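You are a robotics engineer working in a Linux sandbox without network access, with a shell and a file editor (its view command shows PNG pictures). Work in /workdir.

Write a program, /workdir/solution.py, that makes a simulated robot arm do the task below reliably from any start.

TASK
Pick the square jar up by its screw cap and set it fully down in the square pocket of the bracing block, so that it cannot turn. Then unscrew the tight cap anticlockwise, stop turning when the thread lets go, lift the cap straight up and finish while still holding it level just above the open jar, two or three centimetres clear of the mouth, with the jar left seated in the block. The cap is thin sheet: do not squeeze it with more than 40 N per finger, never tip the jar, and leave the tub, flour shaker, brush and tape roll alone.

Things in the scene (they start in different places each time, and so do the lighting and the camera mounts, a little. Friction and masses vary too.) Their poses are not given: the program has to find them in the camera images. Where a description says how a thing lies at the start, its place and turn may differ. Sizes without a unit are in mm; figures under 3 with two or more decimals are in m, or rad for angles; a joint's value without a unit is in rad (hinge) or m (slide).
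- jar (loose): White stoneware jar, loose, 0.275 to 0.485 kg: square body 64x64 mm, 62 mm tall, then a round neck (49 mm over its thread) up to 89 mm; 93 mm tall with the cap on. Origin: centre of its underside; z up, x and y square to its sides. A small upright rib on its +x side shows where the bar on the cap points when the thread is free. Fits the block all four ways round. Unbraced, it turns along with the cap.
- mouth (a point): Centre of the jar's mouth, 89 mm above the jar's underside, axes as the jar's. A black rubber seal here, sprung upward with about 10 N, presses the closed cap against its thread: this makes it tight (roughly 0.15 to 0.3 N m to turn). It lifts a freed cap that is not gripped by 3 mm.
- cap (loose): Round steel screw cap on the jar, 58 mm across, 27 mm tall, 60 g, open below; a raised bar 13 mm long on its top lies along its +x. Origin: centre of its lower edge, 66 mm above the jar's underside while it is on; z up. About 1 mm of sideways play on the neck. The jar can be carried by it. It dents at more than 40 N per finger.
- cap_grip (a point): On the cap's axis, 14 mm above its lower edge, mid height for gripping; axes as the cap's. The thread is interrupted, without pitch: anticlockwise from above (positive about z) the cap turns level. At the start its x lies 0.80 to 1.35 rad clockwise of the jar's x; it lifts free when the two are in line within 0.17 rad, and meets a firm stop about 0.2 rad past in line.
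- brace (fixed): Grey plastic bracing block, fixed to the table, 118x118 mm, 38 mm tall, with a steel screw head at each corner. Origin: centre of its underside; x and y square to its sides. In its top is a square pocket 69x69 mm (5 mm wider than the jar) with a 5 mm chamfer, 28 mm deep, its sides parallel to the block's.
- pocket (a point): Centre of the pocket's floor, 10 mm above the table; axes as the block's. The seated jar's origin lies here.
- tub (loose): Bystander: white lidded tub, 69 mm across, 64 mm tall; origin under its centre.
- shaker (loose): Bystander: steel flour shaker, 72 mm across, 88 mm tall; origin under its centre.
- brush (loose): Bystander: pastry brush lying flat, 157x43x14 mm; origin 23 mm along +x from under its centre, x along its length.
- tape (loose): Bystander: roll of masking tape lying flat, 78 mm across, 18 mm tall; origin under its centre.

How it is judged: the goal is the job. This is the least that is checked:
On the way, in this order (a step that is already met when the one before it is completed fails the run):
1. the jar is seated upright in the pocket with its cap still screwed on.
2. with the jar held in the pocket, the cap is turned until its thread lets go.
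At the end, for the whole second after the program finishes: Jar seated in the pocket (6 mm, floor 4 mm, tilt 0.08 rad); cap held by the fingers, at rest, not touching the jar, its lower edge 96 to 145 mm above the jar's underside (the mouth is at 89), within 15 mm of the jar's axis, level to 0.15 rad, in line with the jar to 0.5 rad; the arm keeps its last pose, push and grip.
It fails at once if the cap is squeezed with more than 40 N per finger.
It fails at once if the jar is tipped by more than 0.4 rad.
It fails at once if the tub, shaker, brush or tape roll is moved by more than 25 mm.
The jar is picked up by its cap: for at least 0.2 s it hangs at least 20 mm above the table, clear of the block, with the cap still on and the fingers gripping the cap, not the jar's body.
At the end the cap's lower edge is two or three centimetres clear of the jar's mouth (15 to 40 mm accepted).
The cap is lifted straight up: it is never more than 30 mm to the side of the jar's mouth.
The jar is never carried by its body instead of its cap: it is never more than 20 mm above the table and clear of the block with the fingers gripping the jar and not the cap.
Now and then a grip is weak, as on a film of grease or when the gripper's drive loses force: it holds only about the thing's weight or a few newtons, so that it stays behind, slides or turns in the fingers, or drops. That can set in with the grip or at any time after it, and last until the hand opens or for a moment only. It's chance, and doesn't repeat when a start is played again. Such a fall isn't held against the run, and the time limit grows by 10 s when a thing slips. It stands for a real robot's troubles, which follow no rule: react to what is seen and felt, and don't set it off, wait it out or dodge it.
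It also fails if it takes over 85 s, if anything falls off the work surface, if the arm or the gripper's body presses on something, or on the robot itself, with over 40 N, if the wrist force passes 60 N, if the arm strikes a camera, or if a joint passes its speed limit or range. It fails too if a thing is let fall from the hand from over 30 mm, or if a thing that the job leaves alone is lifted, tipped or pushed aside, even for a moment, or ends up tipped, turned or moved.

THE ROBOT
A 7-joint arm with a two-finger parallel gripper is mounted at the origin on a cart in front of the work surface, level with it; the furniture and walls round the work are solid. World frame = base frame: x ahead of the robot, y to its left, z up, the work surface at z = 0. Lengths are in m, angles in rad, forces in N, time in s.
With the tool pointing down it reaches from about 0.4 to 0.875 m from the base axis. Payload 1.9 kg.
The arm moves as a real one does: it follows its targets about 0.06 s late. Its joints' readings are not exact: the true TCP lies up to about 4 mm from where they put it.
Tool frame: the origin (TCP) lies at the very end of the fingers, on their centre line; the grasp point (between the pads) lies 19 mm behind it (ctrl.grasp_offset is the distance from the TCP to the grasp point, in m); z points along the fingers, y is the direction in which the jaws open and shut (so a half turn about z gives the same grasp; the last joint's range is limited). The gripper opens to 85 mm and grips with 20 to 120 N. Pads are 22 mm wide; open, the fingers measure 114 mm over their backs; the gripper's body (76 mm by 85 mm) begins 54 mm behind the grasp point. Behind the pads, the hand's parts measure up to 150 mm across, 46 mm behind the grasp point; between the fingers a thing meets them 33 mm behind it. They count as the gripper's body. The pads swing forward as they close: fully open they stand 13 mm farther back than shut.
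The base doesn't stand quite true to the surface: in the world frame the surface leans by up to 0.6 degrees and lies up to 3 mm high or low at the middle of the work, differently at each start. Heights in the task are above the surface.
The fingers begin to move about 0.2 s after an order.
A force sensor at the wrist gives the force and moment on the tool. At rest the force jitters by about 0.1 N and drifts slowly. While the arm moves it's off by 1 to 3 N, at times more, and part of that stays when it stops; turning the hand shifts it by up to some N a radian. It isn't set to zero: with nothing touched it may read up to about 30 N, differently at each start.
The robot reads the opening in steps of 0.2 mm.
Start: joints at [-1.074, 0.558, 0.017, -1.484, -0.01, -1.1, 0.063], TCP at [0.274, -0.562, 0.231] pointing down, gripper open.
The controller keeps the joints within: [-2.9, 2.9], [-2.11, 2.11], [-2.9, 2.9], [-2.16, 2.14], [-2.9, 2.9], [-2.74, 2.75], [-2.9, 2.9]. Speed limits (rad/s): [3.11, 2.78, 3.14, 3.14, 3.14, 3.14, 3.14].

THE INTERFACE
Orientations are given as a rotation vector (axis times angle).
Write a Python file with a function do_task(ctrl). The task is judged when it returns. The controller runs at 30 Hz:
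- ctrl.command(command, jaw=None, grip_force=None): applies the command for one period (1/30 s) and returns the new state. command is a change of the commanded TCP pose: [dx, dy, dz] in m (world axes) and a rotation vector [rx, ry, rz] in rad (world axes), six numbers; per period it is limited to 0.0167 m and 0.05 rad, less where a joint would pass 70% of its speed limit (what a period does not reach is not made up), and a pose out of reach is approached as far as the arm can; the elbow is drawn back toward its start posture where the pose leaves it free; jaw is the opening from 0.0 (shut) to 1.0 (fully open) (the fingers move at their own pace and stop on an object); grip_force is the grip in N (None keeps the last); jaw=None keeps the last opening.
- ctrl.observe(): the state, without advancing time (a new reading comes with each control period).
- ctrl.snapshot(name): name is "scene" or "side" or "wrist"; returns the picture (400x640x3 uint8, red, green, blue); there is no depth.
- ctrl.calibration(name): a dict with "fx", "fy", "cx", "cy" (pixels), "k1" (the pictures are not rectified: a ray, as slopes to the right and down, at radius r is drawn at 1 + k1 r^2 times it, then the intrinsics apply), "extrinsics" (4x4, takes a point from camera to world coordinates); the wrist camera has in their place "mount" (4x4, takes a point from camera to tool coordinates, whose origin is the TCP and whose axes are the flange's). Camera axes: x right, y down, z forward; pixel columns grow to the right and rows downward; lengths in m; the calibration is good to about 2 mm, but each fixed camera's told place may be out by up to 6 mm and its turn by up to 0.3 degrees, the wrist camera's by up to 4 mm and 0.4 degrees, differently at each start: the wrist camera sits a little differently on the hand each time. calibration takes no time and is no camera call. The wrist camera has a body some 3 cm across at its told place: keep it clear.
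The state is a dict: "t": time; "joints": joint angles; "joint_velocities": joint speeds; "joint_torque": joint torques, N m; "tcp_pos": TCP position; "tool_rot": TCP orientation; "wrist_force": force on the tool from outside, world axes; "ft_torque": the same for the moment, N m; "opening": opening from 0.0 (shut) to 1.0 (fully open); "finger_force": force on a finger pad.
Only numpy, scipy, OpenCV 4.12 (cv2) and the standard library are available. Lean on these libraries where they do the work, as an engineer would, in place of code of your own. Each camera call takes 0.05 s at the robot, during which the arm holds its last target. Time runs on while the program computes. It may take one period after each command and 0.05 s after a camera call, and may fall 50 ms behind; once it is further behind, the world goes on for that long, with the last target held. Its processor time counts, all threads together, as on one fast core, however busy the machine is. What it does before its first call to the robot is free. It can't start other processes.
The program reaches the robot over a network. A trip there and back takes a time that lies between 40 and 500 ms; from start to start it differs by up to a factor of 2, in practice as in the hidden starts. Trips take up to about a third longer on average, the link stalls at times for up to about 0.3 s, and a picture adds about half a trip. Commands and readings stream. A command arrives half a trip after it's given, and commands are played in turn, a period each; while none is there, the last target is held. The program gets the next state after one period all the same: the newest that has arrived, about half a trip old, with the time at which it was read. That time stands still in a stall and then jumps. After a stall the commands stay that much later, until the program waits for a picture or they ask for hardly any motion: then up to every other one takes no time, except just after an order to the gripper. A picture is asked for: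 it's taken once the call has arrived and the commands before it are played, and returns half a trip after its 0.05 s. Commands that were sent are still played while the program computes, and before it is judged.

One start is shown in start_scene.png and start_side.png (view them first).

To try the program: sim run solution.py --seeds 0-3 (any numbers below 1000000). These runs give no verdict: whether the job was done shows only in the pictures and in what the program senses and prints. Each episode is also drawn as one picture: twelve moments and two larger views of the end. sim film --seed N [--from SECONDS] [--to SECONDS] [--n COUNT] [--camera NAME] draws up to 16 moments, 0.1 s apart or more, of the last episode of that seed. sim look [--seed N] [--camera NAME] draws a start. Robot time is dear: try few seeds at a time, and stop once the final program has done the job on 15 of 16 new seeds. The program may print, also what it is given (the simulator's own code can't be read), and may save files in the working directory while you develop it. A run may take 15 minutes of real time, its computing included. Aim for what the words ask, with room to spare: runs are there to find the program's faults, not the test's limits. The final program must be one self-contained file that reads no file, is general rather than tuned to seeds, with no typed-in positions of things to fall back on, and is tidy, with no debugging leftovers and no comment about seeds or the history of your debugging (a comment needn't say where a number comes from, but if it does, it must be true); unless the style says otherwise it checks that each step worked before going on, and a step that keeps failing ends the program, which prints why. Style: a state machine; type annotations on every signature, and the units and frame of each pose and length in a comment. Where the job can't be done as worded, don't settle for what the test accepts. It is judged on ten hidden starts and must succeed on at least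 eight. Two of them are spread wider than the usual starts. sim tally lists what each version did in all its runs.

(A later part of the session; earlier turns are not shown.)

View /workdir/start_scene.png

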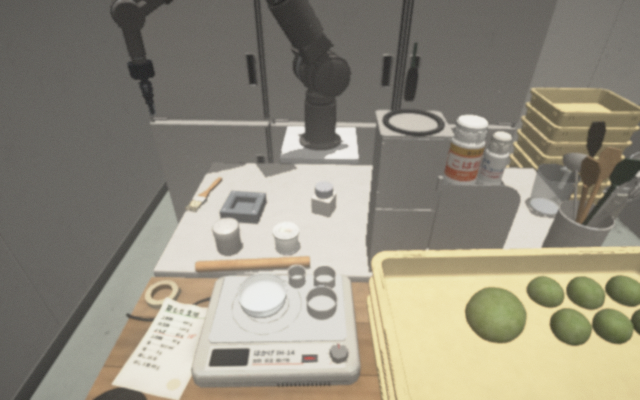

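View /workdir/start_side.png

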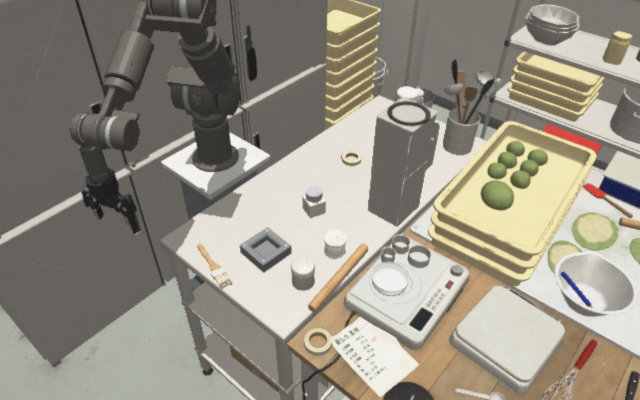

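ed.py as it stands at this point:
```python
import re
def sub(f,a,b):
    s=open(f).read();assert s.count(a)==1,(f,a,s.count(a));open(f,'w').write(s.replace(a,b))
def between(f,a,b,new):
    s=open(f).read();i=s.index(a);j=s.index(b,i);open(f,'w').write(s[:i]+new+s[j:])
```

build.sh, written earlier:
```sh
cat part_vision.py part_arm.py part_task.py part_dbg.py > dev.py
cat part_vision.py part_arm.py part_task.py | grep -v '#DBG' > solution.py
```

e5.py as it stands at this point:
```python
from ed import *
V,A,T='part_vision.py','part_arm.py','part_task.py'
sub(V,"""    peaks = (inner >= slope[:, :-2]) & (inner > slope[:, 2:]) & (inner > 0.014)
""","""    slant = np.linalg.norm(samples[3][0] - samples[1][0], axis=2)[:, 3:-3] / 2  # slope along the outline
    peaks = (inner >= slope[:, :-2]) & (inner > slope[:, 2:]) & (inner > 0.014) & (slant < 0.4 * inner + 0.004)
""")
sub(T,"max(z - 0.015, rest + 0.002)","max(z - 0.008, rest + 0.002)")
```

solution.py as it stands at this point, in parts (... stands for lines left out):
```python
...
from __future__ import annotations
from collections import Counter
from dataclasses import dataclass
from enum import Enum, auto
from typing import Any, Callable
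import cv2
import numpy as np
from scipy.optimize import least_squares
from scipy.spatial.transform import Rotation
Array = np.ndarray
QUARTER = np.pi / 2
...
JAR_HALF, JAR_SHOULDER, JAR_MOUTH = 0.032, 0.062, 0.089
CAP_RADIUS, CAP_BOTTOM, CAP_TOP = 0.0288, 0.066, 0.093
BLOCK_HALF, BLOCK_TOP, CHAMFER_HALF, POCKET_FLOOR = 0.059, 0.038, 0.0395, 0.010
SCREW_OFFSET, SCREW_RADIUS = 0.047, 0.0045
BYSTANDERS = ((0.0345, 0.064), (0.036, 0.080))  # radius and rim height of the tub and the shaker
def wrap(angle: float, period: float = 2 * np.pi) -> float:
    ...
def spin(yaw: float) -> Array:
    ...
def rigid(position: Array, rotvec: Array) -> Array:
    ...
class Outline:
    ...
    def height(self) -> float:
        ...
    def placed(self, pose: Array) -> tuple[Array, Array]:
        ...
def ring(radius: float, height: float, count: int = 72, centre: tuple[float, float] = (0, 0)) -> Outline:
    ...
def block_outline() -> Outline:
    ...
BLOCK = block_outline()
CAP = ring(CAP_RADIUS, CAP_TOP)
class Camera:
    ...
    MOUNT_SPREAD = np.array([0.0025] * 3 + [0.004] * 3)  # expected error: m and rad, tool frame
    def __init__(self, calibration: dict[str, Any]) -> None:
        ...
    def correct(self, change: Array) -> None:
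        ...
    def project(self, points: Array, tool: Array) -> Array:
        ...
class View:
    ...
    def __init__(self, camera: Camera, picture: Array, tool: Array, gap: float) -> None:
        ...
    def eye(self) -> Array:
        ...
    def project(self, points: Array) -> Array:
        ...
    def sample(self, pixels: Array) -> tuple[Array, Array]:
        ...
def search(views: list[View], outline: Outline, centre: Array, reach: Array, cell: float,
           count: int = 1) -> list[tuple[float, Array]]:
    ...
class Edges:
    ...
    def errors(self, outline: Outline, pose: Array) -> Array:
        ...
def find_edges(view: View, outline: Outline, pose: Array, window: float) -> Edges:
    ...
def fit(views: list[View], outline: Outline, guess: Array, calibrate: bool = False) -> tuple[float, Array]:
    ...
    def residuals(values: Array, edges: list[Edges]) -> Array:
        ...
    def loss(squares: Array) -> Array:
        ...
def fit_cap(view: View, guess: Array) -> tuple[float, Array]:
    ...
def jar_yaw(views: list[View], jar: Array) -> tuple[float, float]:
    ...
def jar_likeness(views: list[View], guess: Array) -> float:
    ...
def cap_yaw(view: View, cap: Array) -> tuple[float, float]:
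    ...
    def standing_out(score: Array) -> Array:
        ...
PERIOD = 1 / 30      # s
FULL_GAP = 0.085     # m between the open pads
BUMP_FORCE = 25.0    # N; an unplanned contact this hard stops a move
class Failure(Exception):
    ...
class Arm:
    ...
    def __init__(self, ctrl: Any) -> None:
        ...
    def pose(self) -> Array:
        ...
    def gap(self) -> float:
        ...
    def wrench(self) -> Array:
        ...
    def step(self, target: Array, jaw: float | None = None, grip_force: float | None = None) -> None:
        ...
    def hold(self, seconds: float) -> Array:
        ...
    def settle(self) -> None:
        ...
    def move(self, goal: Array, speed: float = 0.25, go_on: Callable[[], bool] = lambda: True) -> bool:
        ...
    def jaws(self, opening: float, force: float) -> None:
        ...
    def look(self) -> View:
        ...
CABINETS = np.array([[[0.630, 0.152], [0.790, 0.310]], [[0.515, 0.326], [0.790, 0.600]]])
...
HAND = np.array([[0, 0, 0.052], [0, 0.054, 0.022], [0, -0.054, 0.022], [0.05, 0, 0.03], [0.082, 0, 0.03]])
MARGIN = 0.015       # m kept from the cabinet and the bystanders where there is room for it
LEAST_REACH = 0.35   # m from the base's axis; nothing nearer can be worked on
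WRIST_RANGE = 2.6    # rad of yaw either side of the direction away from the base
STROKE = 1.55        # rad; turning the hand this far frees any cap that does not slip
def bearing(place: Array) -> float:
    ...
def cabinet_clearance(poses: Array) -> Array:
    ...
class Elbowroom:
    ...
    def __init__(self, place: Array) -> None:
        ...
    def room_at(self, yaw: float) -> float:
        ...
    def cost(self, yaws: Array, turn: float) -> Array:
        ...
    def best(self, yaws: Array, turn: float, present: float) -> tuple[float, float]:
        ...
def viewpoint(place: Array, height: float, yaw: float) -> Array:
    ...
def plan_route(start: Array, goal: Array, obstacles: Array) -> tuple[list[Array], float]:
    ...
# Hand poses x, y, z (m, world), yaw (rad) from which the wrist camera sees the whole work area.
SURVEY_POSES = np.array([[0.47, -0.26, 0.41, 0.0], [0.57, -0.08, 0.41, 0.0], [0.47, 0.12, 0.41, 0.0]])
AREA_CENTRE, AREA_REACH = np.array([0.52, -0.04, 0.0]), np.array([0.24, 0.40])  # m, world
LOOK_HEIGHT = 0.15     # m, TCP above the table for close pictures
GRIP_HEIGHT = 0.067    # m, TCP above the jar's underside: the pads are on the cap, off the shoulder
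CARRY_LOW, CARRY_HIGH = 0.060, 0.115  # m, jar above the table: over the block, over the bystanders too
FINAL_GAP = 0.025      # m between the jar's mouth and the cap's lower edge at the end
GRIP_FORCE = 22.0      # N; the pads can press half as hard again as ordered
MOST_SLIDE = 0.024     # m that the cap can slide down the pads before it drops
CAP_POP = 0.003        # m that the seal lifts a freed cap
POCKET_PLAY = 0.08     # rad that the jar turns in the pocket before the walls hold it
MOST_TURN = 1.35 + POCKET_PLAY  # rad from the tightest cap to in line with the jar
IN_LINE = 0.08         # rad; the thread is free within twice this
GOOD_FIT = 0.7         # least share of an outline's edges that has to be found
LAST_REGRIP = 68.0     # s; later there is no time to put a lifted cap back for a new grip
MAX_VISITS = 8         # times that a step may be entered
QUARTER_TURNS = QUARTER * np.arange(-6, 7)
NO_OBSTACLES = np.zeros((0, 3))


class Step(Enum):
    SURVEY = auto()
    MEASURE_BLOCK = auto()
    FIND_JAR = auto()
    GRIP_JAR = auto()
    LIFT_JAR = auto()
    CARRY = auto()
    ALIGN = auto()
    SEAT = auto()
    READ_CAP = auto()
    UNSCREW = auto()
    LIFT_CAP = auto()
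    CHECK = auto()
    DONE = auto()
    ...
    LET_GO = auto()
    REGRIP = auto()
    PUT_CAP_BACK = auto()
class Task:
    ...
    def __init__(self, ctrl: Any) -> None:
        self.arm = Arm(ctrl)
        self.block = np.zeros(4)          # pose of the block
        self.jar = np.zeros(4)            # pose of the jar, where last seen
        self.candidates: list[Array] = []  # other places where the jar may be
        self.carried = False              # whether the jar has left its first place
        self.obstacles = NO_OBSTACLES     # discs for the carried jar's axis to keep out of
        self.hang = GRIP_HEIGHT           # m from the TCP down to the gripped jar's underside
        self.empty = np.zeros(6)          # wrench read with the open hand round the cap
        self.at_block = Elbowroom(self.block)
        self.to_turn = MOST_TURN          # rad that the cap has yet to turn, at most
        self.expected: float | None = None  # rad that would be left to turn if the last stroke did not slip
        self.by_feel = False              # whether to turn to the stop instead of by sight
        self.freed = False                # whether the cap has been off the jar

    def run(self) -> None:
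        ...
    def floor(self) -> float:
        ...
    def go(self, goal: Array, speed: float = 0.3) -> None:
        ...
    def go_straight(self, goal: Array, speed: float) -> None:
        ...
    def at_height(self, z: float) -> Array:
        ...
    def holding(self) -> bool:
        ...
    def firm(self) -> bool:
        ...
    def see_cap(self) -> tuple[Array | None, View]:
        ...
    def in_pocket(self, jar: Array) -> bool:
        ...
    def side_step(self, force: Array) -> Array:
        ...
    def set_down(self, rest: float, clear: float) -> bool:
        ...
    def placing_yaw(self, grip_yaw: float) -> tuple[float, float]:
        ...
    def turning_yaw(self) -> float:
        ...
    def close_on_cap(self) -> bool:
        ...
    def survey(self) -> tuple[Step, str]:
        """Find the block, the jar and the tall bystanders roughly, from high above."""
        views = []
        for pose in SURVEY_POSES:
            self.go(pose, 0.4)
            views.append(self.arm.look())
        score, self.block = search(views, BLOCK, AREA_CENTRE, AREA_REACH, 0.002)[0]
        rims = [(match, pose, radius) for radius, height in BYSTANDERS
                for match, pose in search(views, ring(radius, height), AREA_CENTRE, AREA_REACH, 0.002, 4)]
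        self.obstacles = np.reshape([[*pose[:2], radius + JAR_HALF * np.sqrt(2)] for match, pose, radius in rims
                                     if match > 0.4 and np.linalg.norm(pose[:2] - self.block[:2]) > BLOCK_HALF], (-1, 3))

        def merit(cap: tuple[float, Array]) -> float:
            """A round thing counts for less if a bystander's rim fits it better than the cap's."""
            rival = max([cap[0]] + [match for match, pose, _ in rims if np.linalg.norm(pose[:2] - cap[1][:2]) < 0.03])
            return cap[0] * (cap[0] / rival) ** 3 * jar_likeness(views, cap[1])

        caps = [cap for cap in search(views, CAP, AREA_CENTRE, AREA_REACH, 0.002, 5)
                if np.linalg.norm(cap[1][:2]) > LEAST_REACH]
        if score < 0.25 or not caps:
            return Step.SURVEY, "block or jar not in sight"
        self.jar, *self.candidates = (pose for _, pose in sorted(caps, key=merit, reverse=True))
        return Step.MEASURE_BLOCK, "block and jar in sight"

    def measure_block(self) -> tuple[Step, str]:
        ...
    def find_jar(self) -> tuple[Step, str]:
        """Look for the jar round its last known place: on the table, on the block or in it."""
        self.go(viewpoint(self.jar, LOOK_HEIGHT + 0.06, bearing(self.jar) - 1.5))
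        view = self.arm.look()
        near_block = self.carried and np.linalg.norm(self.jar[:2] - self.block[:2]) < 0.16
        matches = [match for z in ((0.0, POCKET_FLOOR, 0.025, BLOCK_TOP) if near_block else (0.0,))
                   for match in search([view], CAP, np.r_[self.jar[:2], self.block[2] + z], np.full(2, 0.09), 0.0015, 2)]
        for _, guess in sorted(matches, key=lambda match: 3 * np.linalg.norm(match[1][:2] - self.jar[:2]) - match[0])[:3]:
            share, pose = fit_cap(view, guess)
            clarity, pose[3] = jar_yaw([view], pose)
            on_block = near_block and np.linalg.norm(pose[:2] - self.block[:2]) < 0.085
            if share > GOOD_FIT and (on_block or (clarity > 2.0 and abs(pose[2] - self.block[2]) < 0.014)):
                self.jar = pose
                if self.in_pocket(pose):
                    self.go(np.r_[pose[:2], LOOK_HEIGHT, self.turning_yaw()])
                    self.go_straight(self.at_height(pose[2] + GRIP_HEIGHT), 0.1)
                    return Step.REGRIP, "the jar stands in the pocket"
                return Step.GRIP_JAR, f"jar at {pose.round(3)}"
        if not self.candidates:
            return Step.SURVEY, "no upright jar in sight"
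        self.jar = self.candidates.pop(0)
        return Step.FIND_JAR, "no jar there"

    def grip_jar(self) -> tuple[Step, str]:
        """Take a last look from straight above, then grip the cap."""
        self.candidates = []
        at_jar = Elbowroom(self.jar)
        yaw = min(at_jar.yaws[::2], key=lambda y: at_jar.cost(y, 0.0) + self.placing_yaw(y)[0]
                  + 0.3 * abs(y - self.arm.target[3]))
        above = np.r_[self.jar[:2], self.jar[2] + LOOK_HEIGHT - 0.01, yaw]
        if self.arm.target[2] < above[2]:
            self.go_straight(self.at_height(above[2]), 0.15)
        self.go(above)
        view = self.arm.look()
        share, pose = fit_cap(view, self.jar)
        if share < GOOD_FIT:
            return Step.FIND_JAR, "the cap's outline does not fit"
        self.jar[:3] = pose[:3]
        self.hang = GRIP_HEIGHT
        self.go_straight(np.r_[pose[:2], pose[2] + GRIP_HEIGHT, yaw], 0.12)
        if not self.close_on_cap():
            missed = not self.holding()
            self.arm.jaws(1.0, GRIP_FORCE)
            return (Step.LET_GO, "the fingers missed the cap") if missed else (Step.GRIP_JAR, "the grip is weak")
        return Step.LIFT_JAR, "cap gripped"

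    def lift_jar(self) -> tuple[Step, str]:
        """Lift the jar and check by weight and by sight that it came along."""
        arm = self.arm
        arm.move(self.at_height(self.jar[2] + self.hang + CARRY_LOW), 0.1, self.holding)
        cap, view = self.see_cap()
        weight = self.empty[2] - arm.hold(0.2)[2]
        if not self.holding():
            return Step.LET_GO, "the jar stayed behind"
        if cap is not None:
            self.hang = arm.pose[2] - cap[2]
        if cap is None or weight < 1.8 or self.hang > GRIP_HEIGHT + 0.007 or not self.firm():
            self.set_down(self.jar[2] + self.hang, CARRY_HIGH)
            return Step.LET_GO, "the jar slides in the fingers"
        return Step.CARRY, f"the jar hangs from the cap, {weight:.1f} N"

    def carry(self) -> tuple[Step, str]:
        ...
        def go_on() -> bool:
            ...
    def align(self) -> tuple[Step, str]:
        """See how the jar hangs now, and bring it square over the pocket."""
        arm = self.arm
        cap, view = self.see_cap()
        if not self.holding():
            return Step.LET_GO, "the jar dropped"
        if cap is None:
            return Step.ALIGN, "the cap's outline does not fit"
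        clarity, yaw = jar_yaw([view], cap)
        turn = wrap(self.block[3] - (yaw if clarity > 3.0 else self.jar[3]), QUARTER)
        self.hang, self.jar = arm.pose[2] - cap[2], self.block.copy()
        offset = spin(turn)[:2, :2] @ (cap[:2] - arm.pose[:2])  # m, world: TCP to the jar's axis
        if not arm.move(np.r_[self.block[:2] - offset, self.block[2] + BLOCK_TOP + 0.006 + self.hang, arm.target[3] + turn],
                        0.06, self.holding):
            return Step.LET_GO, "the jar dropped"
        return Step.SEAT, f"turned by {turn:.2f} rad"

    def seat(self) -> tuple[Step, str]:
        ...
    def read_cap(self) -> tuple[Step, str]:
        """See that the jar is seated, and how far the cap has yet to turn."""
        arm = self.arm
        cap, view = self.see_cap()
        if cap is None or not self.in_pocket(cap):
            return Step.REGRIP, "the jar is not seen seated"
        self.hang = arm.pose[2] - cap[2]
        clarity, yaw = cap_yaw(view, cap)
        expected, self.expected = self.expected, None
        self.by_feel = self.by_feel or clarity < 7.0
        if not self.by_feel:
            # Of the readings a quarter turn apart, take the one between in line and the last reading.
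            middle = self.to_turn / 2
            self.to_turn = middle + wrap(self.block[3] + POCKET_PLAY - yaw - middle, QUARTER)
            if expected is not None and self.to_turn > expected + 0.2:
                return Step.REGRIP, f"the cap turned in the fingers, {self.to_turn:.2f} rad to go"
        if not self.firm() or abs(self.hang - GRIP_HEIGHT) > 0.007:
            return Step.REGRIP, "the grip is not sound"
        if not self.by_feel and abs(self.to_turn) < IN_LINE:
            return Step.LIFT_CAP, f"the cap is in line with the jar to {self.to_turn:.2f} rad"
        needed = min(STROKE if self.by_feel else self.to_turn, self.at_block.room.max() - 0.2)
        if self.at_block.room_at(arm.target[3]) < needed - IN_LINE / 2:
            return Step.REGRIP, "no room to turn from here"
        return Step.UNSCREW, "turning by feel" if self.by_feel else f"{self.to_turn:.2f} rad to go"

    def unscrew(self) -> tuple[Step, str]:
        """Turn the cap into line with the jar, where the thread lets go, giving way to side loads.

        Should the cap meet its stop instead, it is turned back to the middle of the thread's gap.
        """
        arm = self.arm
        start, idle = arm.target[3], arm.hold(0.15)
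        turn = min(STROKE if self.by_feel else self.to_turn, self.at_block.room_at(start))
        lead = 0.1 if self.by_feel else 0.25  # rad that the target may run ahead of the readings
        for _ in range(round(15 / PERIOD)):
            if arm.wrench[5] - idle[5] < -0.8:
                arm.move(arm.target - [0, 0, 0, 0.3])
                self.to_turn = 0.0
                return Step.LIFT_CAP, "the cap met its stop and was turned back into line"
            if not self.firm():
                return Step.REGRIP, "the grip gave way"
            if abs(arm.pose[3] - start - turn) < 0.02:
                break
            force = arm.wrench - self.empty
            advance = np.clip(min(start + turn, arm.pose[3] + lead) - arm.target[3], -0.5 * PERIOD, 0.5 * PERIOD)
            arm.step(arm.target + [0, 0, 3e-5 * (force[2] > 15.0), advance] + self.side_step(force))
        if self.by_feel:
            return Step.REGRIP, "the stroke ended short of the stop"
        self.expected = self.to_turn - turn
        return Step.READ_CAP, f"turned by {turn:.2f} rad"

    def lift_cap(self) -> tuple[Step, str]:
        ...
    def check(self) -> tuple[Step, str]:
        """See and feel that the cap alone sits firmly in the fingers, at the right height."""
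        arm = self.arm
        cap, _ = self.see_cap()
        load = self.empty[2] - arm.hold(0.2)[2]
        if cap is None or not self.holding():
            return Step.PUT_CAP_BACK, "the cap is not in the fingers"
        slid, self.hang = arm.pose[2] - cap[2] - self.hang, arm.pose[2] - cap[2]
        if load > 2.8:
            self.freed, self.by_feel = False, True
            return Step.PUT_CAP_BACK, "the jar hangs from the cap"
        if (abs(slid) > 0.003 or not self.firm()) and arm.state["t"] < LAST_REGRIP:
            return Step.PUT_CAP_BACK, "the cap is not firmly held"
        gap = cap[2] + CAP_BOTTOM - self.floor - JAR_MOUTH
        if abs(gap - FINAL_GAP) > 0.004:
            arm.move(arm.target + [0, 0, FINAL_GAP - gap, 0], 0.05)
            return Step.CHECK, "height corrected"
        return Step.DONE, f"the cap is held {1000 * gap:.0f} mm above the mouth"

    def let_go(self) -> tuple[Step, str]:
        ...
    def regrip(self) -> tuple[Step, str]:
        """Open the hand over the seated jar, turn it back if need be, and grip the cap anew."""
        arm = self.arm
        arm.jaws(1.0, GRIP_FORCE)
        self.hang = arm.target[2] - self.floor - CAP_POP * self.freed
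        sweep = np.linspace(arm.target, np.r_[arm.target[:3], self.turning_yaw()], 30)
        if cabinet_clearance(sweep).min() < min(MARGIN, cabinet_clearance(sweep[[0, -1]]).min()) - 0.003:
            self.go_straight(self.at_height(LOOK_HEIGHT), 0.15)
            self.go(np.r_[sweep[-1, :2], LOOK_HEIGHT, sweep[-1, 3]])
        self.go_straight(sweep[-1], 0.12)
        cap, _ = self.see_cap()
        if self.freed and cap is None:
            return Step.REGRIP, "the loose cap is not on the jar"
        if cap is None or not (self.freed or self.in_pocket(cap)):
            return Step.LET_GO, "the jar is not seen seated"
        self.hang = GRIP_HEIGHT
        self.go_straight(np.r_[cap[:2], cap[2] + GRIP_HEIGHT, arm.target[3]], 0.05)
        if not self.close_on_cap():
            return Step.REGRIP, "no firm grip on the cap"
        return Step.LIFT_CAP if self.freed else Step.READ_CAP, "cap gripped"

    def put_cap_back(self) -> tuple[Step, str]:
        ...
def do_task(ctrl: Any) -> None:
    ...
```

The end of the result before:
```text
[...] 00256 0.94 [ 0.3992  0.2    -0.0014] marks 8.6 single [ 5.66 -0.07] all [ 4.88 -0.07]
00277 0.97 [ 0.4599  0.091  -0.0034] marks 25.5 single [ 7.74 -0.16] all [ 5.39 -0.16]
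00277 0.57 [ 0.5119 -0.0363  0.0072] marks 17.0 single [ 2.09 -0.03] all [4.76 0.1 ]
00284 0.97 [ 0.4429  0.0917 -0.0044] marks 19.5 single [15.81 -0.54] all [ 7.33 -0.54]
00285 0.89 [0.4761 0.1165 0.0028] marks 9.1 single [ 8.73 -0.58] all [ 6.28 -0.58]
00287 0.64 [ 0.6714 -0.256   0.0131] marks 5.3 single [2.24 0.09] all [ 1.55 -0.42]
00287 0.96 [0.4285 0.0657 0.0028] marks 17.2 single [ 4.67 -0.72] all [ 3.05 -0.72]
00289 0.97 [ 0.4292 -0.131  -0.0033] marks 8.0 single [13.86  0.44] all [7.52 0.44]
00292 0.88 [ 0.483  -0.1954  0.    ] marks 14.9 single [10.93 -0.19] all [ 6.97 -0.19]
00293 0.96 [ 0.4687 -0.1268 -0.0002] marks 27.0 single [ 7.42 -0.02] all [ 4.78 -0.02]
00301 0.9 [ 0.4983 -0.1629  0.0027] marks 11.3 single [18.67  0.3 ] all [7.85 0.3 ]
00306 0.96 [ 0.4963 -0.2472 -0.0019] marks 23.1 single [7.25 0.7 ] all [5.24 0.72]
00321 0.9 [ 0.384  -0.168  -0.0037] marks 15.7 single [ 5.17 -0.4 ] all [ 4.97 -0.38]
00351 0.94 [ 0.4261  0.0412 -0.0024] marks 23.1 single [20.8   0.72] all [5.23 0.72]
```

```bash
cd /workdir; cat > e8.py <<'E'
from ed import *
V,A,T='part_vision.py','part_arm.py','part_task.py'
sub(T,"GRIP_FORCE = 22.0      # N; the pads can press half as hard again as ordered","GRIP_FORCE = 20.0      # N; the least there is, as the pads press harder than ordered, most near their tips\nSTOP_TORQUE = 0.6      # N m; twice what a tight thread takes")
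sub(T,"idle[5] < -0.8","idle[5] < -STOP_TORQUE")
sub(T,"arm.move(arm.target - [0, 0, 0, 0.3])","arm.move(arm.target - [0, 0, 0, 0.28])")
sub(T,"        self.carried = False ","        self.views: list[View] = []       # pictures taken since the jar last moved\n        self.carried = False ")
sub(T,"""        score, self.block = search(""","""        self.views = views
        score, self.block = search(""")
between(T,"            clarity, pose[3] = jar_yaw([view], pose)","                self.jar = pose\n",'''            squareness, pose[3] = jar_yaw([*self.views, view], pose)
            print('   jar', share, squareness, pose)  #DBG
            on_table = abs(pose[2] - self.block[2]) < 0.014
            on_block = near_block and np.linalg.norm(pose[:2] - self.block[:2]) < 0.085
            if share > GOOD_FIT and (on_table or on_block) and (squareness > 2.5 or cap_yaw(view, pose)[0] > CLEAR_MARKS):
                self.views.append(view)
''')
sub(T,"""        self.jar[:3] = pose[:3]
""","""        self.jar = np.r_[pose[:3], jar_yaw([*self.views, view], pose)[1]]
        self.views = []
""")
sub(T,"""        self.hang = GRIP_HEIGHT
        self.go_straight(np.r_[pose[:2], pose[2]""","""        self.hang = GRIP_HEIGHT
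        self.go_straight(np.r_[pose[:2], pose[2]""")
sub(T,"clarity < 7.0","clarity < CLEAR_MARKS")
sub(T,"LAST_REGRIP =","CLEAR_MARKS = 7.5      # least clarity of the cap's bar and grain to go by\nLAST_REGRIP =")
sub(T,"""        cap, view = self.see_cap()
        weight""","""        cap, _ = self.see_cap()
        weight""")
E
python3 e8.py; sh build.sh; sed -n '/^# -* planning/,$p' solution.py; awk 'length>120{print FILENAME": "FNR": "length}' solution.py
```

```text
# ------------------------------------------------------------------------------------ planning

# The bench's two fixed cabinets, each as x and y of two opposite corners (m, world).
CABINETS = np.array([[[0.630, 0.152], [0.790, 0.310]], [[0.515, 0.326], [0.790, 0.600]]])
# The hand seen from above, as discs x, y, radius (m; x toward the camera): body, knuckles, camera.
HAND = np.array([[0, 0, 0.052], [0, 0.054, 0.022], [0, -0.054, 0.022], [0.05, 0, 0.03], [0.082, 0, 0.03]])
MARGIN = 0.015       # m kept from the cabinet and the bystanders where there is room for it
LEAST_REACH = 0.35   # m from the base's axis; nothing nearer can be worked on
WRIST_RANGE = 2.6    # rad of yaw either side of the direction away from the base
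STROKE = 1.55        # rad; turning the hand this far frees any cap that does not slip


def bearing(place: Array) -> float:
    """Direction (rad) of a world point seen from the base."""
    return float(np.arctan2(place[1], place[0]))


def cabinet_clearance(poses: Array) -> Array:
    """Distance (m) from the hand to the cabinets for an ... x 4 array of hand poses."""
    discs = (poses[..., :1] + 1j * poses[..., 1:2]) + np.exp(1j * poses[..., 3:]) * (HAND[:, 0] + 1j * HAND[:, 1])
    discs = np.stack([discs.real, discs.imag], axis=-1)
    return np.min([(np.linalg.norm(discs - np.clip(discs, *corners), axis=-1) - HAND[:, 2]).min(axis=-1)
                   for corners in CABINETS], axis=0)


class Elbowroom:
    """Which yaws (rad) the hand can take over a world point, and how far it can turn from each."""

    def __init__(self, place: Array) -> None:
        self.yaws = bearing(place) + np.arange(-WRIST_RANGE, WRIST_RANGE, 0.02)
        clearance = cabinet_clearance(np.c_[np.tile(place[:3], (len(self.yaws), 1)), self.yaws])
        self.crowding = np.maximum(min(MARGIN, clearance.max() - 0.008) - clearance, 0)  # m
        self.room = np.zeros(len(self.yaws))  # rad, anticlockwise
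        for i in range(len(self.yaws) - 2, -1, -1):
            if self.crowding[i + 1] == 0:
                self.room[i] = min(self.room[i + 1] + 0.02, STROKE)

    def room_at(self, yaw: float) -> float:
        """How far (rad) the hand can turn anticlockwise from a yaw."""
        return float(np.interp(yaw + 0.04, self.yaws, self.room))

    def cost(self, yaws: Array, turn: float) -> Array:
        """How ill each yaw suits a grip that is to be followed by a turn (rad)."""
        costs = 1000 * self.crowding + 3 * np.maximum(turn - self.room, 0)
        return np.interp(yaws, self.yaws, costs, left=np.inf, right=np.inf)

    def best(self, yaws: Array, turn: float, present: float) -> tuple[float, float]:
        """Cost and value of the best of some yaws, given the hand's present yaw."""
        costs = self.cost(yaws, turn) + 0.5 * np.abs(yaws - present)
        return float(costs.min()), float(yaws[costs.argmin()])


def viewpoint(place: Array, height: float, yaw: float) -> Array:
    """A hand pose at a height (m) over a world point, drawn back from the cabinets if need be."""
    pose = np.array([place[0], place[1], height, yaw])
    while cabinet_clearance(pose) < 2 * MARGIN:
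        pose[:2] -= [0.004, 0.002]
    return pose


def plan_route(start: Array, goal: Array, obstacles: Array) -> tuple[list[Array], float]:
    """Hand poses leading to the goal, and the least distance (m) they leave to the obstacles.

    obstacles: N x 3 discs x, y, radius (m, world) for the hand's axis to keep out of.
    """
    middle = (start + goal) / 2
    vias = np.array([[middle[0] + dx, middle[1] + dy, middle[2], yaw] for yaw in (middle[3], start[3], goal[3])
                     for dx in np.linspace(-0.2, 0.1, 16) for dy in np.linspace(-0.16, 0.16, 9)])
    vias = np.vstack([middle, vias[np.hypot(vias[:, 0], vias[:, 1]) > LEAST_REACH + 0.04]])[:, None]
    u = np.linspace(0, 1, 16)[:, None]
    paths = np.concatenate([start + (vias - start) * u, vias + (goal - vias) * u], axis=1)
    gaps = (np.linalg.norm(paths[:, :, None, :2] - obstacles[:, :2], axis=-1) - obstacles[:, 2]).min(axis=-1, initial=1.0)
    margin = min(MARGIN, cabinet_clearance(np.array([start, goal])).min())
    crowding = np.maximum(MARGIN - gaps, 0) + 10 * np.maximum(margin - cabinet_clearance(paths), 0)
    costs = np.linalg.norm(np.diff(paths[..., :2], axis=1), axis=-1).sum(axis=1) + 5 * crowding.sum(axis=1)
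    costs[0] -= 0.05  # going straight saves a stop
    best = costs.argmin()
    return ([vias[best, 0], goal] if best else [goal]), float(gaps[best].min())


# ------------------------------------------------------------------------------------ the task

# Hand poses x, y, z (m, world), yaw (rad) from which the wrist camera sees the whole work area.
SURVEY_POSES = np.array([[0.47, -0.26, 0.41, 0.0], [0.57, -0.08, 0.41, 0.0], [0.47, 0.12, 0.41, 0.0]])
AREA_CENTRE, AREA_REACH = np.array([0.52, -0.04, 0.0]), np.array([0.24, 0.40])  # m, world
LOOK_HEIGHT = 0.15     # m, TCP above the table for close pictures
GRIP_HEIGHT = 0.067    # m, TCP above the jar's underside: the pads are on the cap, off the shoulder
CARRY_LOW, CARRY_HIGH = 0.060, 0.115  # m, jar above the table: over the block, over the bystanders too
FINAL_GAP = 0.025      # m between the jar's mouth and the cap's lower edge at the end
GRIP_FORCE = 20.0      # N; the least there is, as the pads press harder than ordered, most near their tips
STOP_TORQUE = 0.6      # N m; twice what a tight thread takes
MOST_SLIDE = 0.024     # m that the cap can slide down the pads before it drops
CAP_POP = 0.003        # m that the seal lifts a freed cap
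POCKET_PLAY = 0.08     # rad that the jar turns in the pocket before the walls hold it
MOST_TURN = 1.35 + POCKET_PLAY  # rad from the tightest cap to in line with the jar
IN_LINE = 0.08         # rad; the thread is free within twice this
GOOD_FIT = 0.7         # least share of an outline's edges that has to be found
CLEAR_MARKS = 7.5      # least clarity of the cap's bar and grain to go by
LAST_REGRIP = 68.0     # s; later there is no time to put a lifted cap back for a new grip
MAX_VISITS = 8         # times that a step may be entered
QUARTER_TURNS = QUARTER * np.arange(-6, 7)
NO_OBSTACLES = np.zeros((0, 3))


class Step(Enum):
    SURVEY = auto()
    MEASURE_BLOCK = auto()
    FIND_JAR = auto()
    GRIP_JAR = auto()
    LIFT_JAR = auto()
    CARRY = auto()
    ALIGN = auto()
    SEAT = auto()
    READ_CAP = auto()
    UNSCREW = auto()
    LIFT_CAP = auto()
    CHECK = auto()
    DONE = auto()
    # Recovery steps.
    LET_GO = auto()
    REGRIP = auto()
    PUT_CAP_BACK = auto()


class Task:
    """The state machine: each step is a method that checks its result and names the next step."""

    def __init__(self, ctrl: Any) -> None:
        self.arm = Arm(ctrl)
        self.block = np.zeros(4)          # pose of the block
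        self.jar = np.zeros(4)            # pose of the jar, where last seen
        self.candidates: list[Array] = []  # other places where the jar may be
        self.views: list[View] = []       # pictures taken since the jar last moved
        self.carried = False              # whether the jar has left its first place
        self.obstacles = NO_OBSTACLES     # discs for the carried jar's axis to keep out of
        self.hang = GRIP_HEIGHT           # m from the TCP down to the gripped jar's underside
        self.empty = np.zeros(6)          # wrench read with the open hand round the cap
        self.at_block = Elbowroom(self.block)
        self.to_turn = MOST_TURN          # rad that the cap has yet to turn, at most
        self.expected: float | None = None  # rad that would be left to turn if the last stroke did not slip
        self.by_feel = False              # whether to turn to the stop instead of by sight
        self.freed = False                # whether the cap has been off the jar

    def run(self) -> None:
        visits: Counter[Step] = Counter()
        step, why = Step.SURVEY, "start"
        while step is not Step.DONE:
            visits[step] += 1
            if visits[step] > MAX_VISITS:
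                raise Failure(f"{step.name} keeps being needed ({why})")
            print(f"{self.arm.state['t']:5.1f} s  {step.name}: {why}")
            step, why = getattr(self, step.name.lower())()
        print(f"{self.arm.state['t']:5.1f} s  DONE: {why}")

    # Helpers.

    @property
    def floor(self) -> float:
        """Height of the pocket's floor (m, world)."""
        return float(self.block[2] + POCKET_FLOOR)

    def go(self, goal: Array, speed: float = 0.3) -> None:
        """Take the empty hand to a pose above all things, round the cabinets."""
        for pose in plan_route(self.arm.target, goal, NO_OBSTACLES)[0]:
            self.go_straight(pose, speed)

    def go_straight(self, goal: Array, speed: float) -> None:
        """Take the empty hand straight to a pose at a top speed (m/s)."""
        if not self.arm.move(goal, speed):
            raise Failure("the hand bumped into something")

    def at_height(self, z: float) -> Array:
        """The commanded hand pose with another height (m, world)."""
        return np.r_[self.arm.target[:2], z, self.arm.target[3]]

    def holding(self) -> bool:
        """Whether the pads are a cap's width apart."""
        return abs(self.arm.gap - 2 * CAP_RADIUS) < 0.005

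    def firm(self) -> bool:
        """Whether the pads are on the cap with about the ordered force."""
        return self.holding() and self.arm.state["finger_force"] > 0.6 * GRIP_FORCE

    def see_cap(self) -> tuple[Array | None, View]:
        """Look at the cap between the fingers; its pose is given as that of a jar screwed to it."""
        view = self.arm.look()
        share, pose = fit_cap(view, self.arm.pose - [0, 0, self.hang, 0])
        return (pose if share > GOOD_FIT else None), view

    def in_pocket(self, jar: Array) -> bool:
        """Whether a jar at this pose stands on the pocket's floor."""
        offset = jar[:3] - self.block[:3] - [0, 0, POCKET_FLOOR]
        return bool(np.linalg.norm(offset[:2]) < 0.007 and offset[2] < 0.007)

    def side_step(self, force: Array) -> Array:
        """A small change of pose (m) that gives way to a side force (N) beyond the sensor's error."""
        size = np.linalg.norm(force[:2])
        return np.r_[force[:2] / max(size, 1.0) * np.clip((size - 4.0) * 1.5e-5, 0, 1.2e-4), 0, 0]

    def set_down(self, rest: float, clear: float) -> bool:
        """Lower the held thing by feel until it rests, with the TCP at about `rest` (m, world).

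        The readings come late and contact is stiff, so the target leads the measured height by
        little, except in the last `clear` metres, where only the floor is left to meet. The lead
        grows while friction in the joints holds the arm back. Returns False if it stops higher up.
        """
        arm = self.arm
        if arm.target[2] < rest + clear:
            arm.move(self.at_height(min(arm.target[2], rest + MOST_SLIDE)), 0.08)
        arm.settle()
        hanging = arm.hold(0.2)
        last_z, last_time = arm.pose[2], arm.state["t"]
        for _ in range(round(12 / PERIOD)):
            force, z = arm.wrench - hanging, arm.pose[2]
            if force[2] > (2.5 if z < rest + 0.004 else 12.0) or z < rest - 0.004 or not self.holding():
                break
            if z < last_z - 0.0004:
                last_z, last_time = z, arm.state["t"]
            lowest = z - (0.004 if z > rest + 0.006 else 0.003) - min(0.002 * (arm.state["t"] - last_time), 0.002)
            if z < rest + clear:
                lowest = min(lowest, max(z - 0.008, rest + 0.002))
            drop = np.clip(arm.target[2] - lowest, 0, 0.001 if arm.target[2] > rest + 0.002 else 0.00015)
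            arm.step(arm.target - [0, 0, drop, 0] + self.side_step(force))
        arm.move(self.at_height(max(z - 0.0007, arm.target[2])))
        return z < rest + 0.004

    def placing_yaw(self, grip_yaw: float) -> tuple[float, float]:
        """Cost and value of the best hand yaw (rad) that brings a jar so gripped square to the pocket."""
        return self.at_block.best(grip_yaw + self.block[3] - self.jar[3] + QUARTER_TURNS, STROKE, grip_yaw)

    def turning_yaw(self) -> float:
        """The best hand yaw (rad) from which to go on unscrewing."""
        turn = STROKE if self.by_feel else self.to_turn + 0.1
        return self.at_block.best(self.at_block.yaws, turn, self.arm.target[3])[1]

    def close_on_cap(self) -> bool:
        """Zero the force readings, shut the fingers and tell whether they hold the cap."""
        self.arm.settle()
        self.empty = self.arm.hold(0.25)
        self.arm.jaws(0.0, GRIP_FORCE)
        return self.firm()

    # Steps.

    def survey(self) -> tuple[Step, str]:
        """Find the block, the jar and the tall bystanders roughly, from high above."""
        views = []
        for pose in SURVEY_POSES:
            self.go(pose, 0.4)
            views.append(self.arm.look())
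        self.views = views
        score, self.block = search(views, BLOCK, AREA_CENTRE, AREA_REACH, 0.002)[0]
        rims = [(match, pose, radius) for radius, height in BYSTANDERS
                for match, pose in search(views, ring(radius, height), AREA_CENTRE, AREA_REACH, 0.002, 4)]
        self.obstacles = np.reshape([[*pose[:2], radius + JAR_HALF * np.sqrt(2)] for match, pose, radius in rims
                                     if match > 0.4 and np.linalg.norm(pose[:2] - self.block[:2]) > BLOCK_HALF], (-1, 3))

        def merit(cap: tuple[float, Array]) -> float:
            """A round thing counts for less if a bystander's rim fits it better than the cap's."""
            rival = max([cap[0]] + [match for match, pose, _ in rims if np.linalg.norm(pose[:2] - cap[1][:2]) < 0.03])
            return cap[0] * (cap[0] / rival) ** 3 * jar_likeness(views, cap[1])

        caps = [cap for cap in search(views, CAP, AREA_CENTRE, AREA_REACH, 0.002, 5)
                if np.linalg.norm(cap[1][:2]) > LEAST_REACH]
        if score < 0.25 or not caps:
            return Step.SURVEY, "block or jar not in sight"
        self.jar, *self.candidates = (pose for _, pose in sorted(caps, key=merit, reverse=True))
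        return Step.MEASURE_BLOCK, "block and jar in sight"

    def measure_block(self) -> tuple[Step, str]:
        """Measure the block from close by at two yaws, which also corrects the camera's mount."""
        views = []
        for turn in (-1.0, -2.3):
            self.go(viewpoint(self.block, LOOK_HEIGHT, bearing(self.block) + turn))
            views.append(self.arm.look())
        share, pose = fit(views, BLOCK, self.block, calibrate=True)
        if share < GOOD_FIT:
            self.arm.camera.correct(np.zeros(6))
            return Step.SURVEY, "the block's outline does not fit"
        self.block, self.at_block = pose, Elbowroom(pose)
        return Step.FIND_JAR, f"block at {pose.round(3)}"

    def find_jar(self) -> tuple[Step, str]:
        """Look for the jar round its last known place: on the table, on the block or in it."""
        self.go(viewpoint(self.jar, LOOK_HEIGHT + 0.06, bearing(self.jar) - 1.5))
        view = self.arm.look()
        near_block = self.carried and np.linalg.norm(self.jar[:2] - self.block[:2]) < 0.16
        matches = [match for z in ((0.0, POCKET_FLOOR, 0.025, BLOCK_TOP) if near_block else (0.0,))
                   for match in search([view], CAP, np.r_[self.jar[:2], self.block[2] + z], np.full(2, 0.09), 0.0015, 2)]
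        for _, guess in sorted(matches, key=lambda match: 3 * np.linalg.norm(match[1][:2] - self.jar[:2]) - match[0])[:3]:
            share, pose = fit_cap(view, guess)
            squareness, pose[3] = jar_yaw([*self.views, view], pose)
            on_table = abs(pose[2] - self.block[2]) < 0.014
            on_block = near_block and np.linalg.norm(pose[:2] - self.block[:2]) < 0.085
            if share > GOOD_FIT and (on_table or on_block) and (squareness > 2.5 or cap_yaw(view, pose)[0] > CLEAR_MARKS):
                self.views.append(view)
                self.jar = pose
                if self.in_pocket(pose):
                    self.go(np.r_[pose[:2], LOOK_HEIGHT, self.turning_yaw()])
                    self.go_straight(self.at_height(pose[2] + GRIP_HEIGHT), 0.1)
                    return Step.REGRIP, "the jar stands in the pocket"
                return Step.GRIP_JAR, f"jar at {pose.round(3)}"
        if not self.candidates:
            return Step.SURVEY, "no upright jar in sight"
        self.jar = self.candidates.pop(0)
        return Step.FIND_JAR, "no jar there"

    def grip_jar(self) -> tuple[Step, str]:
        """Take a last look from straight above, then grip the cap."""
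        self.candidates = []
        at_jar = Elbowroom(self.jar)
        yaw = min(at_jar.yaws[::2], key=lambda y: at_jar.cost(y, 0.0) + self.placing_yaw(y)[0]
                  + 0.3 * abs(y - self.arm.target[3]))
        above = np.r_[self.jar[:2], self.jar[2] + LOOK_HEIGHT - 0.01, yaw]
        if self.arm.target[2] < above[2]:
            self.go_straight(self.at_height(above[2]), 0.15)
        self.go(above)
        view = self.arm.look()
        share, pose = fit_cap(view, self.jar)
        if share < GOOD_FIT:
            return Step.FIND_JAR, "the cap's outline does not fit"
        self.jar = np.r_[pose[:3], jar_yaw([*self.views, view], pose)[1]]
        self.views = []
        self.hang = GRIP_HEIGHT
        self.go_straight(np.r_[pose[:2], pose[2] + GRIP_HEIGHT, yaw], 0.12)
        if not self.close_on_cap():
            missed = not self.holding()
            self.arm.jaws(1.0, GRIP_FORCE)
            return (Step.LET_GO, "the fingers missed the cap") if missed else (Step.GRIP_JAR, "the grip is weak")
        return Step.LIFT_JAR, "cap gripped"

    def lift_jar(self) -> tuple[Step, str]:
        """Lift the jar and check by weight and by sight that it came along."""
        arm = self.arm
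        arm.move(self.at_height(self.jar[2] + self.hang + CARRY_LOW), 0.1, self.holding)
        cap, _ = self.see_cap()
        weight = self.empty[2] - arm.hold(0.2)[2]
        if not self.holding():
            return Step.LET_GO, "the jar stayed behind"
        if cap is not None:
            self.hang = arm.pose[2] - cap[2]
        if cap is None or weight < 1.8 or self.hang > GRIP_HEIGHT + 0.007 or not self.firm():
            self.set_down(self.jar[2] + self.hang, CARRY_HIGH)
            return Step.LET_GO, "the jar slides in the fingers"
        return Step.CARRY, f"the jar hangs from the cap, {weight:.1f} N"

    def carry(self) -> tuple[Step, str]:
        """Carry the jar over the pocket: low and round the bystanders, or else above them."""
        arm = self.arm
        obstacles = self.obstacles[np.linalg.norm(self.obstacles[:, :2] - self.jar[:2], axis=1) > 0.05]
        yaw = self.placing_yaw(arm.target[3])[1]
        hover = np.r_[self.block[:2], self.block[2] + CARRY_LOW + self.hang, yaw]
        route, clearance = plan_route(arm.target, hover, obstacles)
        low = clearance > 0.005
        if not low:
            high = self.block[2] + CARRY_HIGH + self.hang
            route = [np.r_[pose[:2], high, pose[3]] for pose in (arm.target, *route)] + [hover]
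        self.jar[3] += yaw - arm.target[3]
        self.carried = True

        def go_on() -> bool:
            """A weakening grip is a reason to stop only where the jar can be stood on the table."""
            if not self.holding():
                return False
            self.jar[:2] = arm.pose[:2]
            return self.firm() or not low or np.linalg.norm(arm.target[:2] - self.block[:2]) < 0.16

        for pose in route:
            if not arm.move(pose, 0.2, go_on):
                if self.holding():
                    self.set_down((self.jar[2] + self.block[2]) / 2 + self.hang, CARRY_HIGH)
                    self.jar[:2] = arm.pose[:2]
                return Step.LET_GO, "the grip gave way or the jar bumped into something"
        return Step.ALIGN, "over the pocket"

    def align(self) -> tuple[Step, str]:
        """See how the jar hangs now, and bring it square over the pocket."""
        arm = self.arm
        cap, view = self.see_cap()
        if not self.holding():
            return Step.LET_GO, "the jar dropped"
        if cap is None:
            return Step.ALIGN, "the cap's outline does not fit"
        clarity, yaw = jar_yaw([view], cap)
        turn = wrap(self.block[3] - (yaw if clarity > 3.0 else self.jar[3]), QUARTER)
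        self.hang, self.jar = arm.pose[2] - cap[2], self.block.copy()
        offset = spin(turn)[:2, :2] @ (cap[:2] - arm.pose[:2])  # m, world: TCP to the jar's axis
        if not arm.move(np.r_[self.block[:2] - offset, self.block[2] + BLOCK_TOP + 0.006 + self.hang, arm.target[3] + turn],
                        0.06, self.holding):
            return Step.LET_GO, "the jar dropped"
        return Step.SEAT, f"turned by {turn:.2f} rad"

    def seat(self) -> tuple[Step, str]:
        """Lower the jar by feel to the pocket's floor."""
        down = self.set_down(self.floor + self.hang, 0.022)
        if not self.holding():
            return Step.LET_GO, "the jar dropped"
        if not down:
            self.arm.move(self.at_height(self.block[2] + CARRY_LOW + self.hang), 0.08, self.holding)
            return Step.ALIGN, "the jar stuck above the floor"
        return Step.READ_CAP, "the jar rests on the pocket's floor"

    def read_cap(self) -> tuple[Step, str]:
        """See that the jar is seated, and how far the cap has yet to turn."""
        arm = self.arm
        cap, view = self.see_cap()
        if cap is None or not self.in_pocket(cap):
            return Step.REGRIP, "the jar is not seen seated"
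        self.hang = arm.pose[2] - cap[2]
        clarity, yaw = cap_yaw(view, cap)
        expected, self.expected = self.expected, None
        self.by_feel = self.by_feel or clarity < CLEAR_MARKS
        if not self.by_feel:
            # Of the readings a quarter turn apart, take the one between in line and the last reading.
            middle = self.to_turn / 2
            self.to_turn = middle + wrap(self.block[3] + POCKET_PLAY - yaw - middle, QUARTER)
            if expected is not None and self.to_turn > expected + 0.2:
                return Step.REGRIP, f"the cap turned in the fingers, {self.to_turn:.2f} rad to go"
        if not self.firm() or abs(self.hang - GRIP_HEIGHT) > 0.007:
            return Step.REGRIP, "the grip is not sound"
        if not self.by_feel and abs(self.to_turn) < IN_LINE:
            return Step.LIFT_CAP, f"the cap is in line with the jar to {self.to_turn:.2f} rad"
        needed = min(STROKE if self.by_feel else self.to_turn, self.at_block.room.max() - 0.2)
        if self.at_block.room_at(arm.target[3]) < needed - IN_LINE / 2:
            return Step.REGRIP, "no room to turn from here"
        return Step.UNSCREW, "turning by feel" if self.by_feel else f"{self.to_turn:.2f} rad to go"

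    def unscrew(self) -> tuple[Step, str]:
        """Turn the cap into line with the jar, where the thread lets go, giving way to side loads.

        Should the cap meet its stop instead, it is turned back to the middle of the thread's gap.
        """
        arm = self.arm
        start, idle = arm.target[3], arm.hold(0.15)
        turn = min(STROKE if self.by_feel else self.to_turn, self.at_block.room_at(start))
        lead = 0.1 if self.by_feel else 0.25  # rad that the target may run ahead of the readings
        for _ in range(round(15 / PERIOD)):
            if arm.wrench[5] - idle[5] < -STOP_TORQUE:
                arm.move(arm.target - [0, 0, 0, 0.28])
                self.to_turn = 0.0
                return Step.LIFT_CAP, "the cap met its stop and was turned back into line"
            if not self.firm():
                return Step.REGRIP, "the grip gave way"
            if abs(arm.pose[3] - start - turn) < 0.02:
                break
            force = arm.wrench - self.empty
            advance = np.clip(min(start + turn, arm.pose[3] + lead) - arm.target[3], -0.5 * PERIOD, 0.5 * PERIOD)
            arm.step(arm.target + [0, 0, 3e-5 * (force[2] > 15.0), advance] + self.side_step(force))
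        if self.by_feel:
            return Step.REGRIP, "the stroke ended short of the stop"
        self.expected = self.to_turn - turn
        return Step.READ_CAP, f"turned by {turn:.2f} rad"

    def lift_cap(self) -> tuple[Step, str]:
        """Lift straight up, at first only far enough to feel whether the jar comes along."""
        arm = self.arm
        arm.settle()
        down = arm.target
        arm.move(down + [0, 0, 0.009, 0], 0.025)
        arm.settle()
        load = self.empty[2] - arm.hold(0.3)[2]
        if load > 2.3 and not self.freed:
            arm.move(down + [0, 0, 0.001, 0], 0.015)
            self.by_feel = True
            return Step.REGRIP, "the jar came up with the cap"
        self.freed = True
        arm.move(self.at_height(self.floor + JAR_MOUTH + FINAL_GAP - CAP_BOTTOM + self.hang), 0.05)
        return Step.CHECK, "cap lifted"

    def check(self) -> tuple[Step, str]:
        """See and feel that the cap alone sits firmly in the fingers, at the right height."""
        arm = self.arm
        cap, _ = self.see_cap()
        load = self.empty[2] - arm.hold(0.2)[2]
        if cap is None or not self.holding():
            return Step.PUT_CAP_BACK, "the cap is not in the fingers"
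        slid, self.hang = arm.pose[2] - cap[2] - self.hang, arm.pose[2] - cap[2]
        if load > 2.8:
            self.freed, self.by_feel = False, True
            return Step.PUT_CAP_BACK, "the jar hangs from the cap"
        if (abs(slid) > 0.003 or not self.firm()) and arm.state["t"] < LAST_REGRIP:
            return Step.PUT_CAP_BACK, "the cap is not firmly held"
        gap = cap[2] + CAP_BOTTOM - self.floor - JAR_MOUTH
        if abs(gap - FINAL_GAP) > 0.004:
            arm.move(arm.target + [0, 0, FINAL_GAP - gap, 0], 0.05)
            return Step.CHECK, "height corrected"
        return Step.DONE, f"the cap is held {1000 * gap:.0f} mm above the mouth"

    def let_go(self) -> tuple[Step, str]:
        """Open the hand and rise clear of the jar."""
        self.arm.jaws(1.0, GRIP_FORCE)
        self.go_straight(self.at_height(max(self.arm.target[2], LOOK_HEIGHT)), 0.15)
        return Step.FIND_JAR, "hand clear"

    def regrip(self) -> tuple[Step, str]:
        """Open the hand over the seated jar, turn it back if need be, and grip the cap anew."""
        arm = self.arm
        arm.jaws(1.0, GRIP_FORCE)
        self.hang = arm.target[2] - self.floor - CAP_POP * self.freed
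        sweep = np.linspace(arm.target, np.r_[arm.target[:3], self.turning_yaw()], 30)
        if cabinet_clearance(sweep).min() < min(MARGIN, cabinet_clearance(sweep[[0, -1]]).min()) - 0.003:
            self.go_straight(self.at_height(LOOK_HEIGHT), 0.15)
            self.go(np.r_[sweep[-1, :2], LOOK_HEIGHT, sweep[-1, 3]])
        self.go_straight(sweep[-1], 0.12)
        cap, _ = self.see_cap()
        if self.freed and cap is None:
            return Step.REGRIP, "the loose cap is not on the jar"
        if cap is None or not (self.freed or self.in_pocket(cap)):
            return Step.LET_GO, "the jar is not seen seated"
        self.hang = GRIP_HEIGHT
        self.go_straight(np.r_[cap[:2], cap[2] + GRIP_HEIGHT, arm.target[3]], 0.05)
        if not self.close_on_cap():
            return Step.REGRIP, "no firm grip on the cap"
        return Step.LIFT_CAP if self.freed else Step.READ_CAP, "cap gripped"

    def put_cap_back(self) -> tuple[Step, str]:
        """Rest the cap on the jar again for a new grip."""
        if self.holding():
            self.set_down(self.floor + self.hang + CAP_POP * self.freed, CARRY_HIGH)
        self.arm.jaws(1.0, GRIP_FORCE)
        self.go_straight(self.at_height(self.floor + GRIP_HEIGHT + 0.01), 0.08)
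        return Step.REGRIP, "cap back on the jar"


def do_task(ctrl: Any) -> None:
    """Do the job; if a step keeps failing, stop and say why."""
    cv2.setNumThreads(1)
    try:
        Task(ctrl).run()
    except Failure as failure:
        print(f"Gave up: {failure}")
solution.py: 129: 121
solution.py: 522: 122
solution.py: 706: 121
solution.py: 739: 121
solution.py: 740: 122
solution.py: 745: 122
solution.py: 838: 124
```

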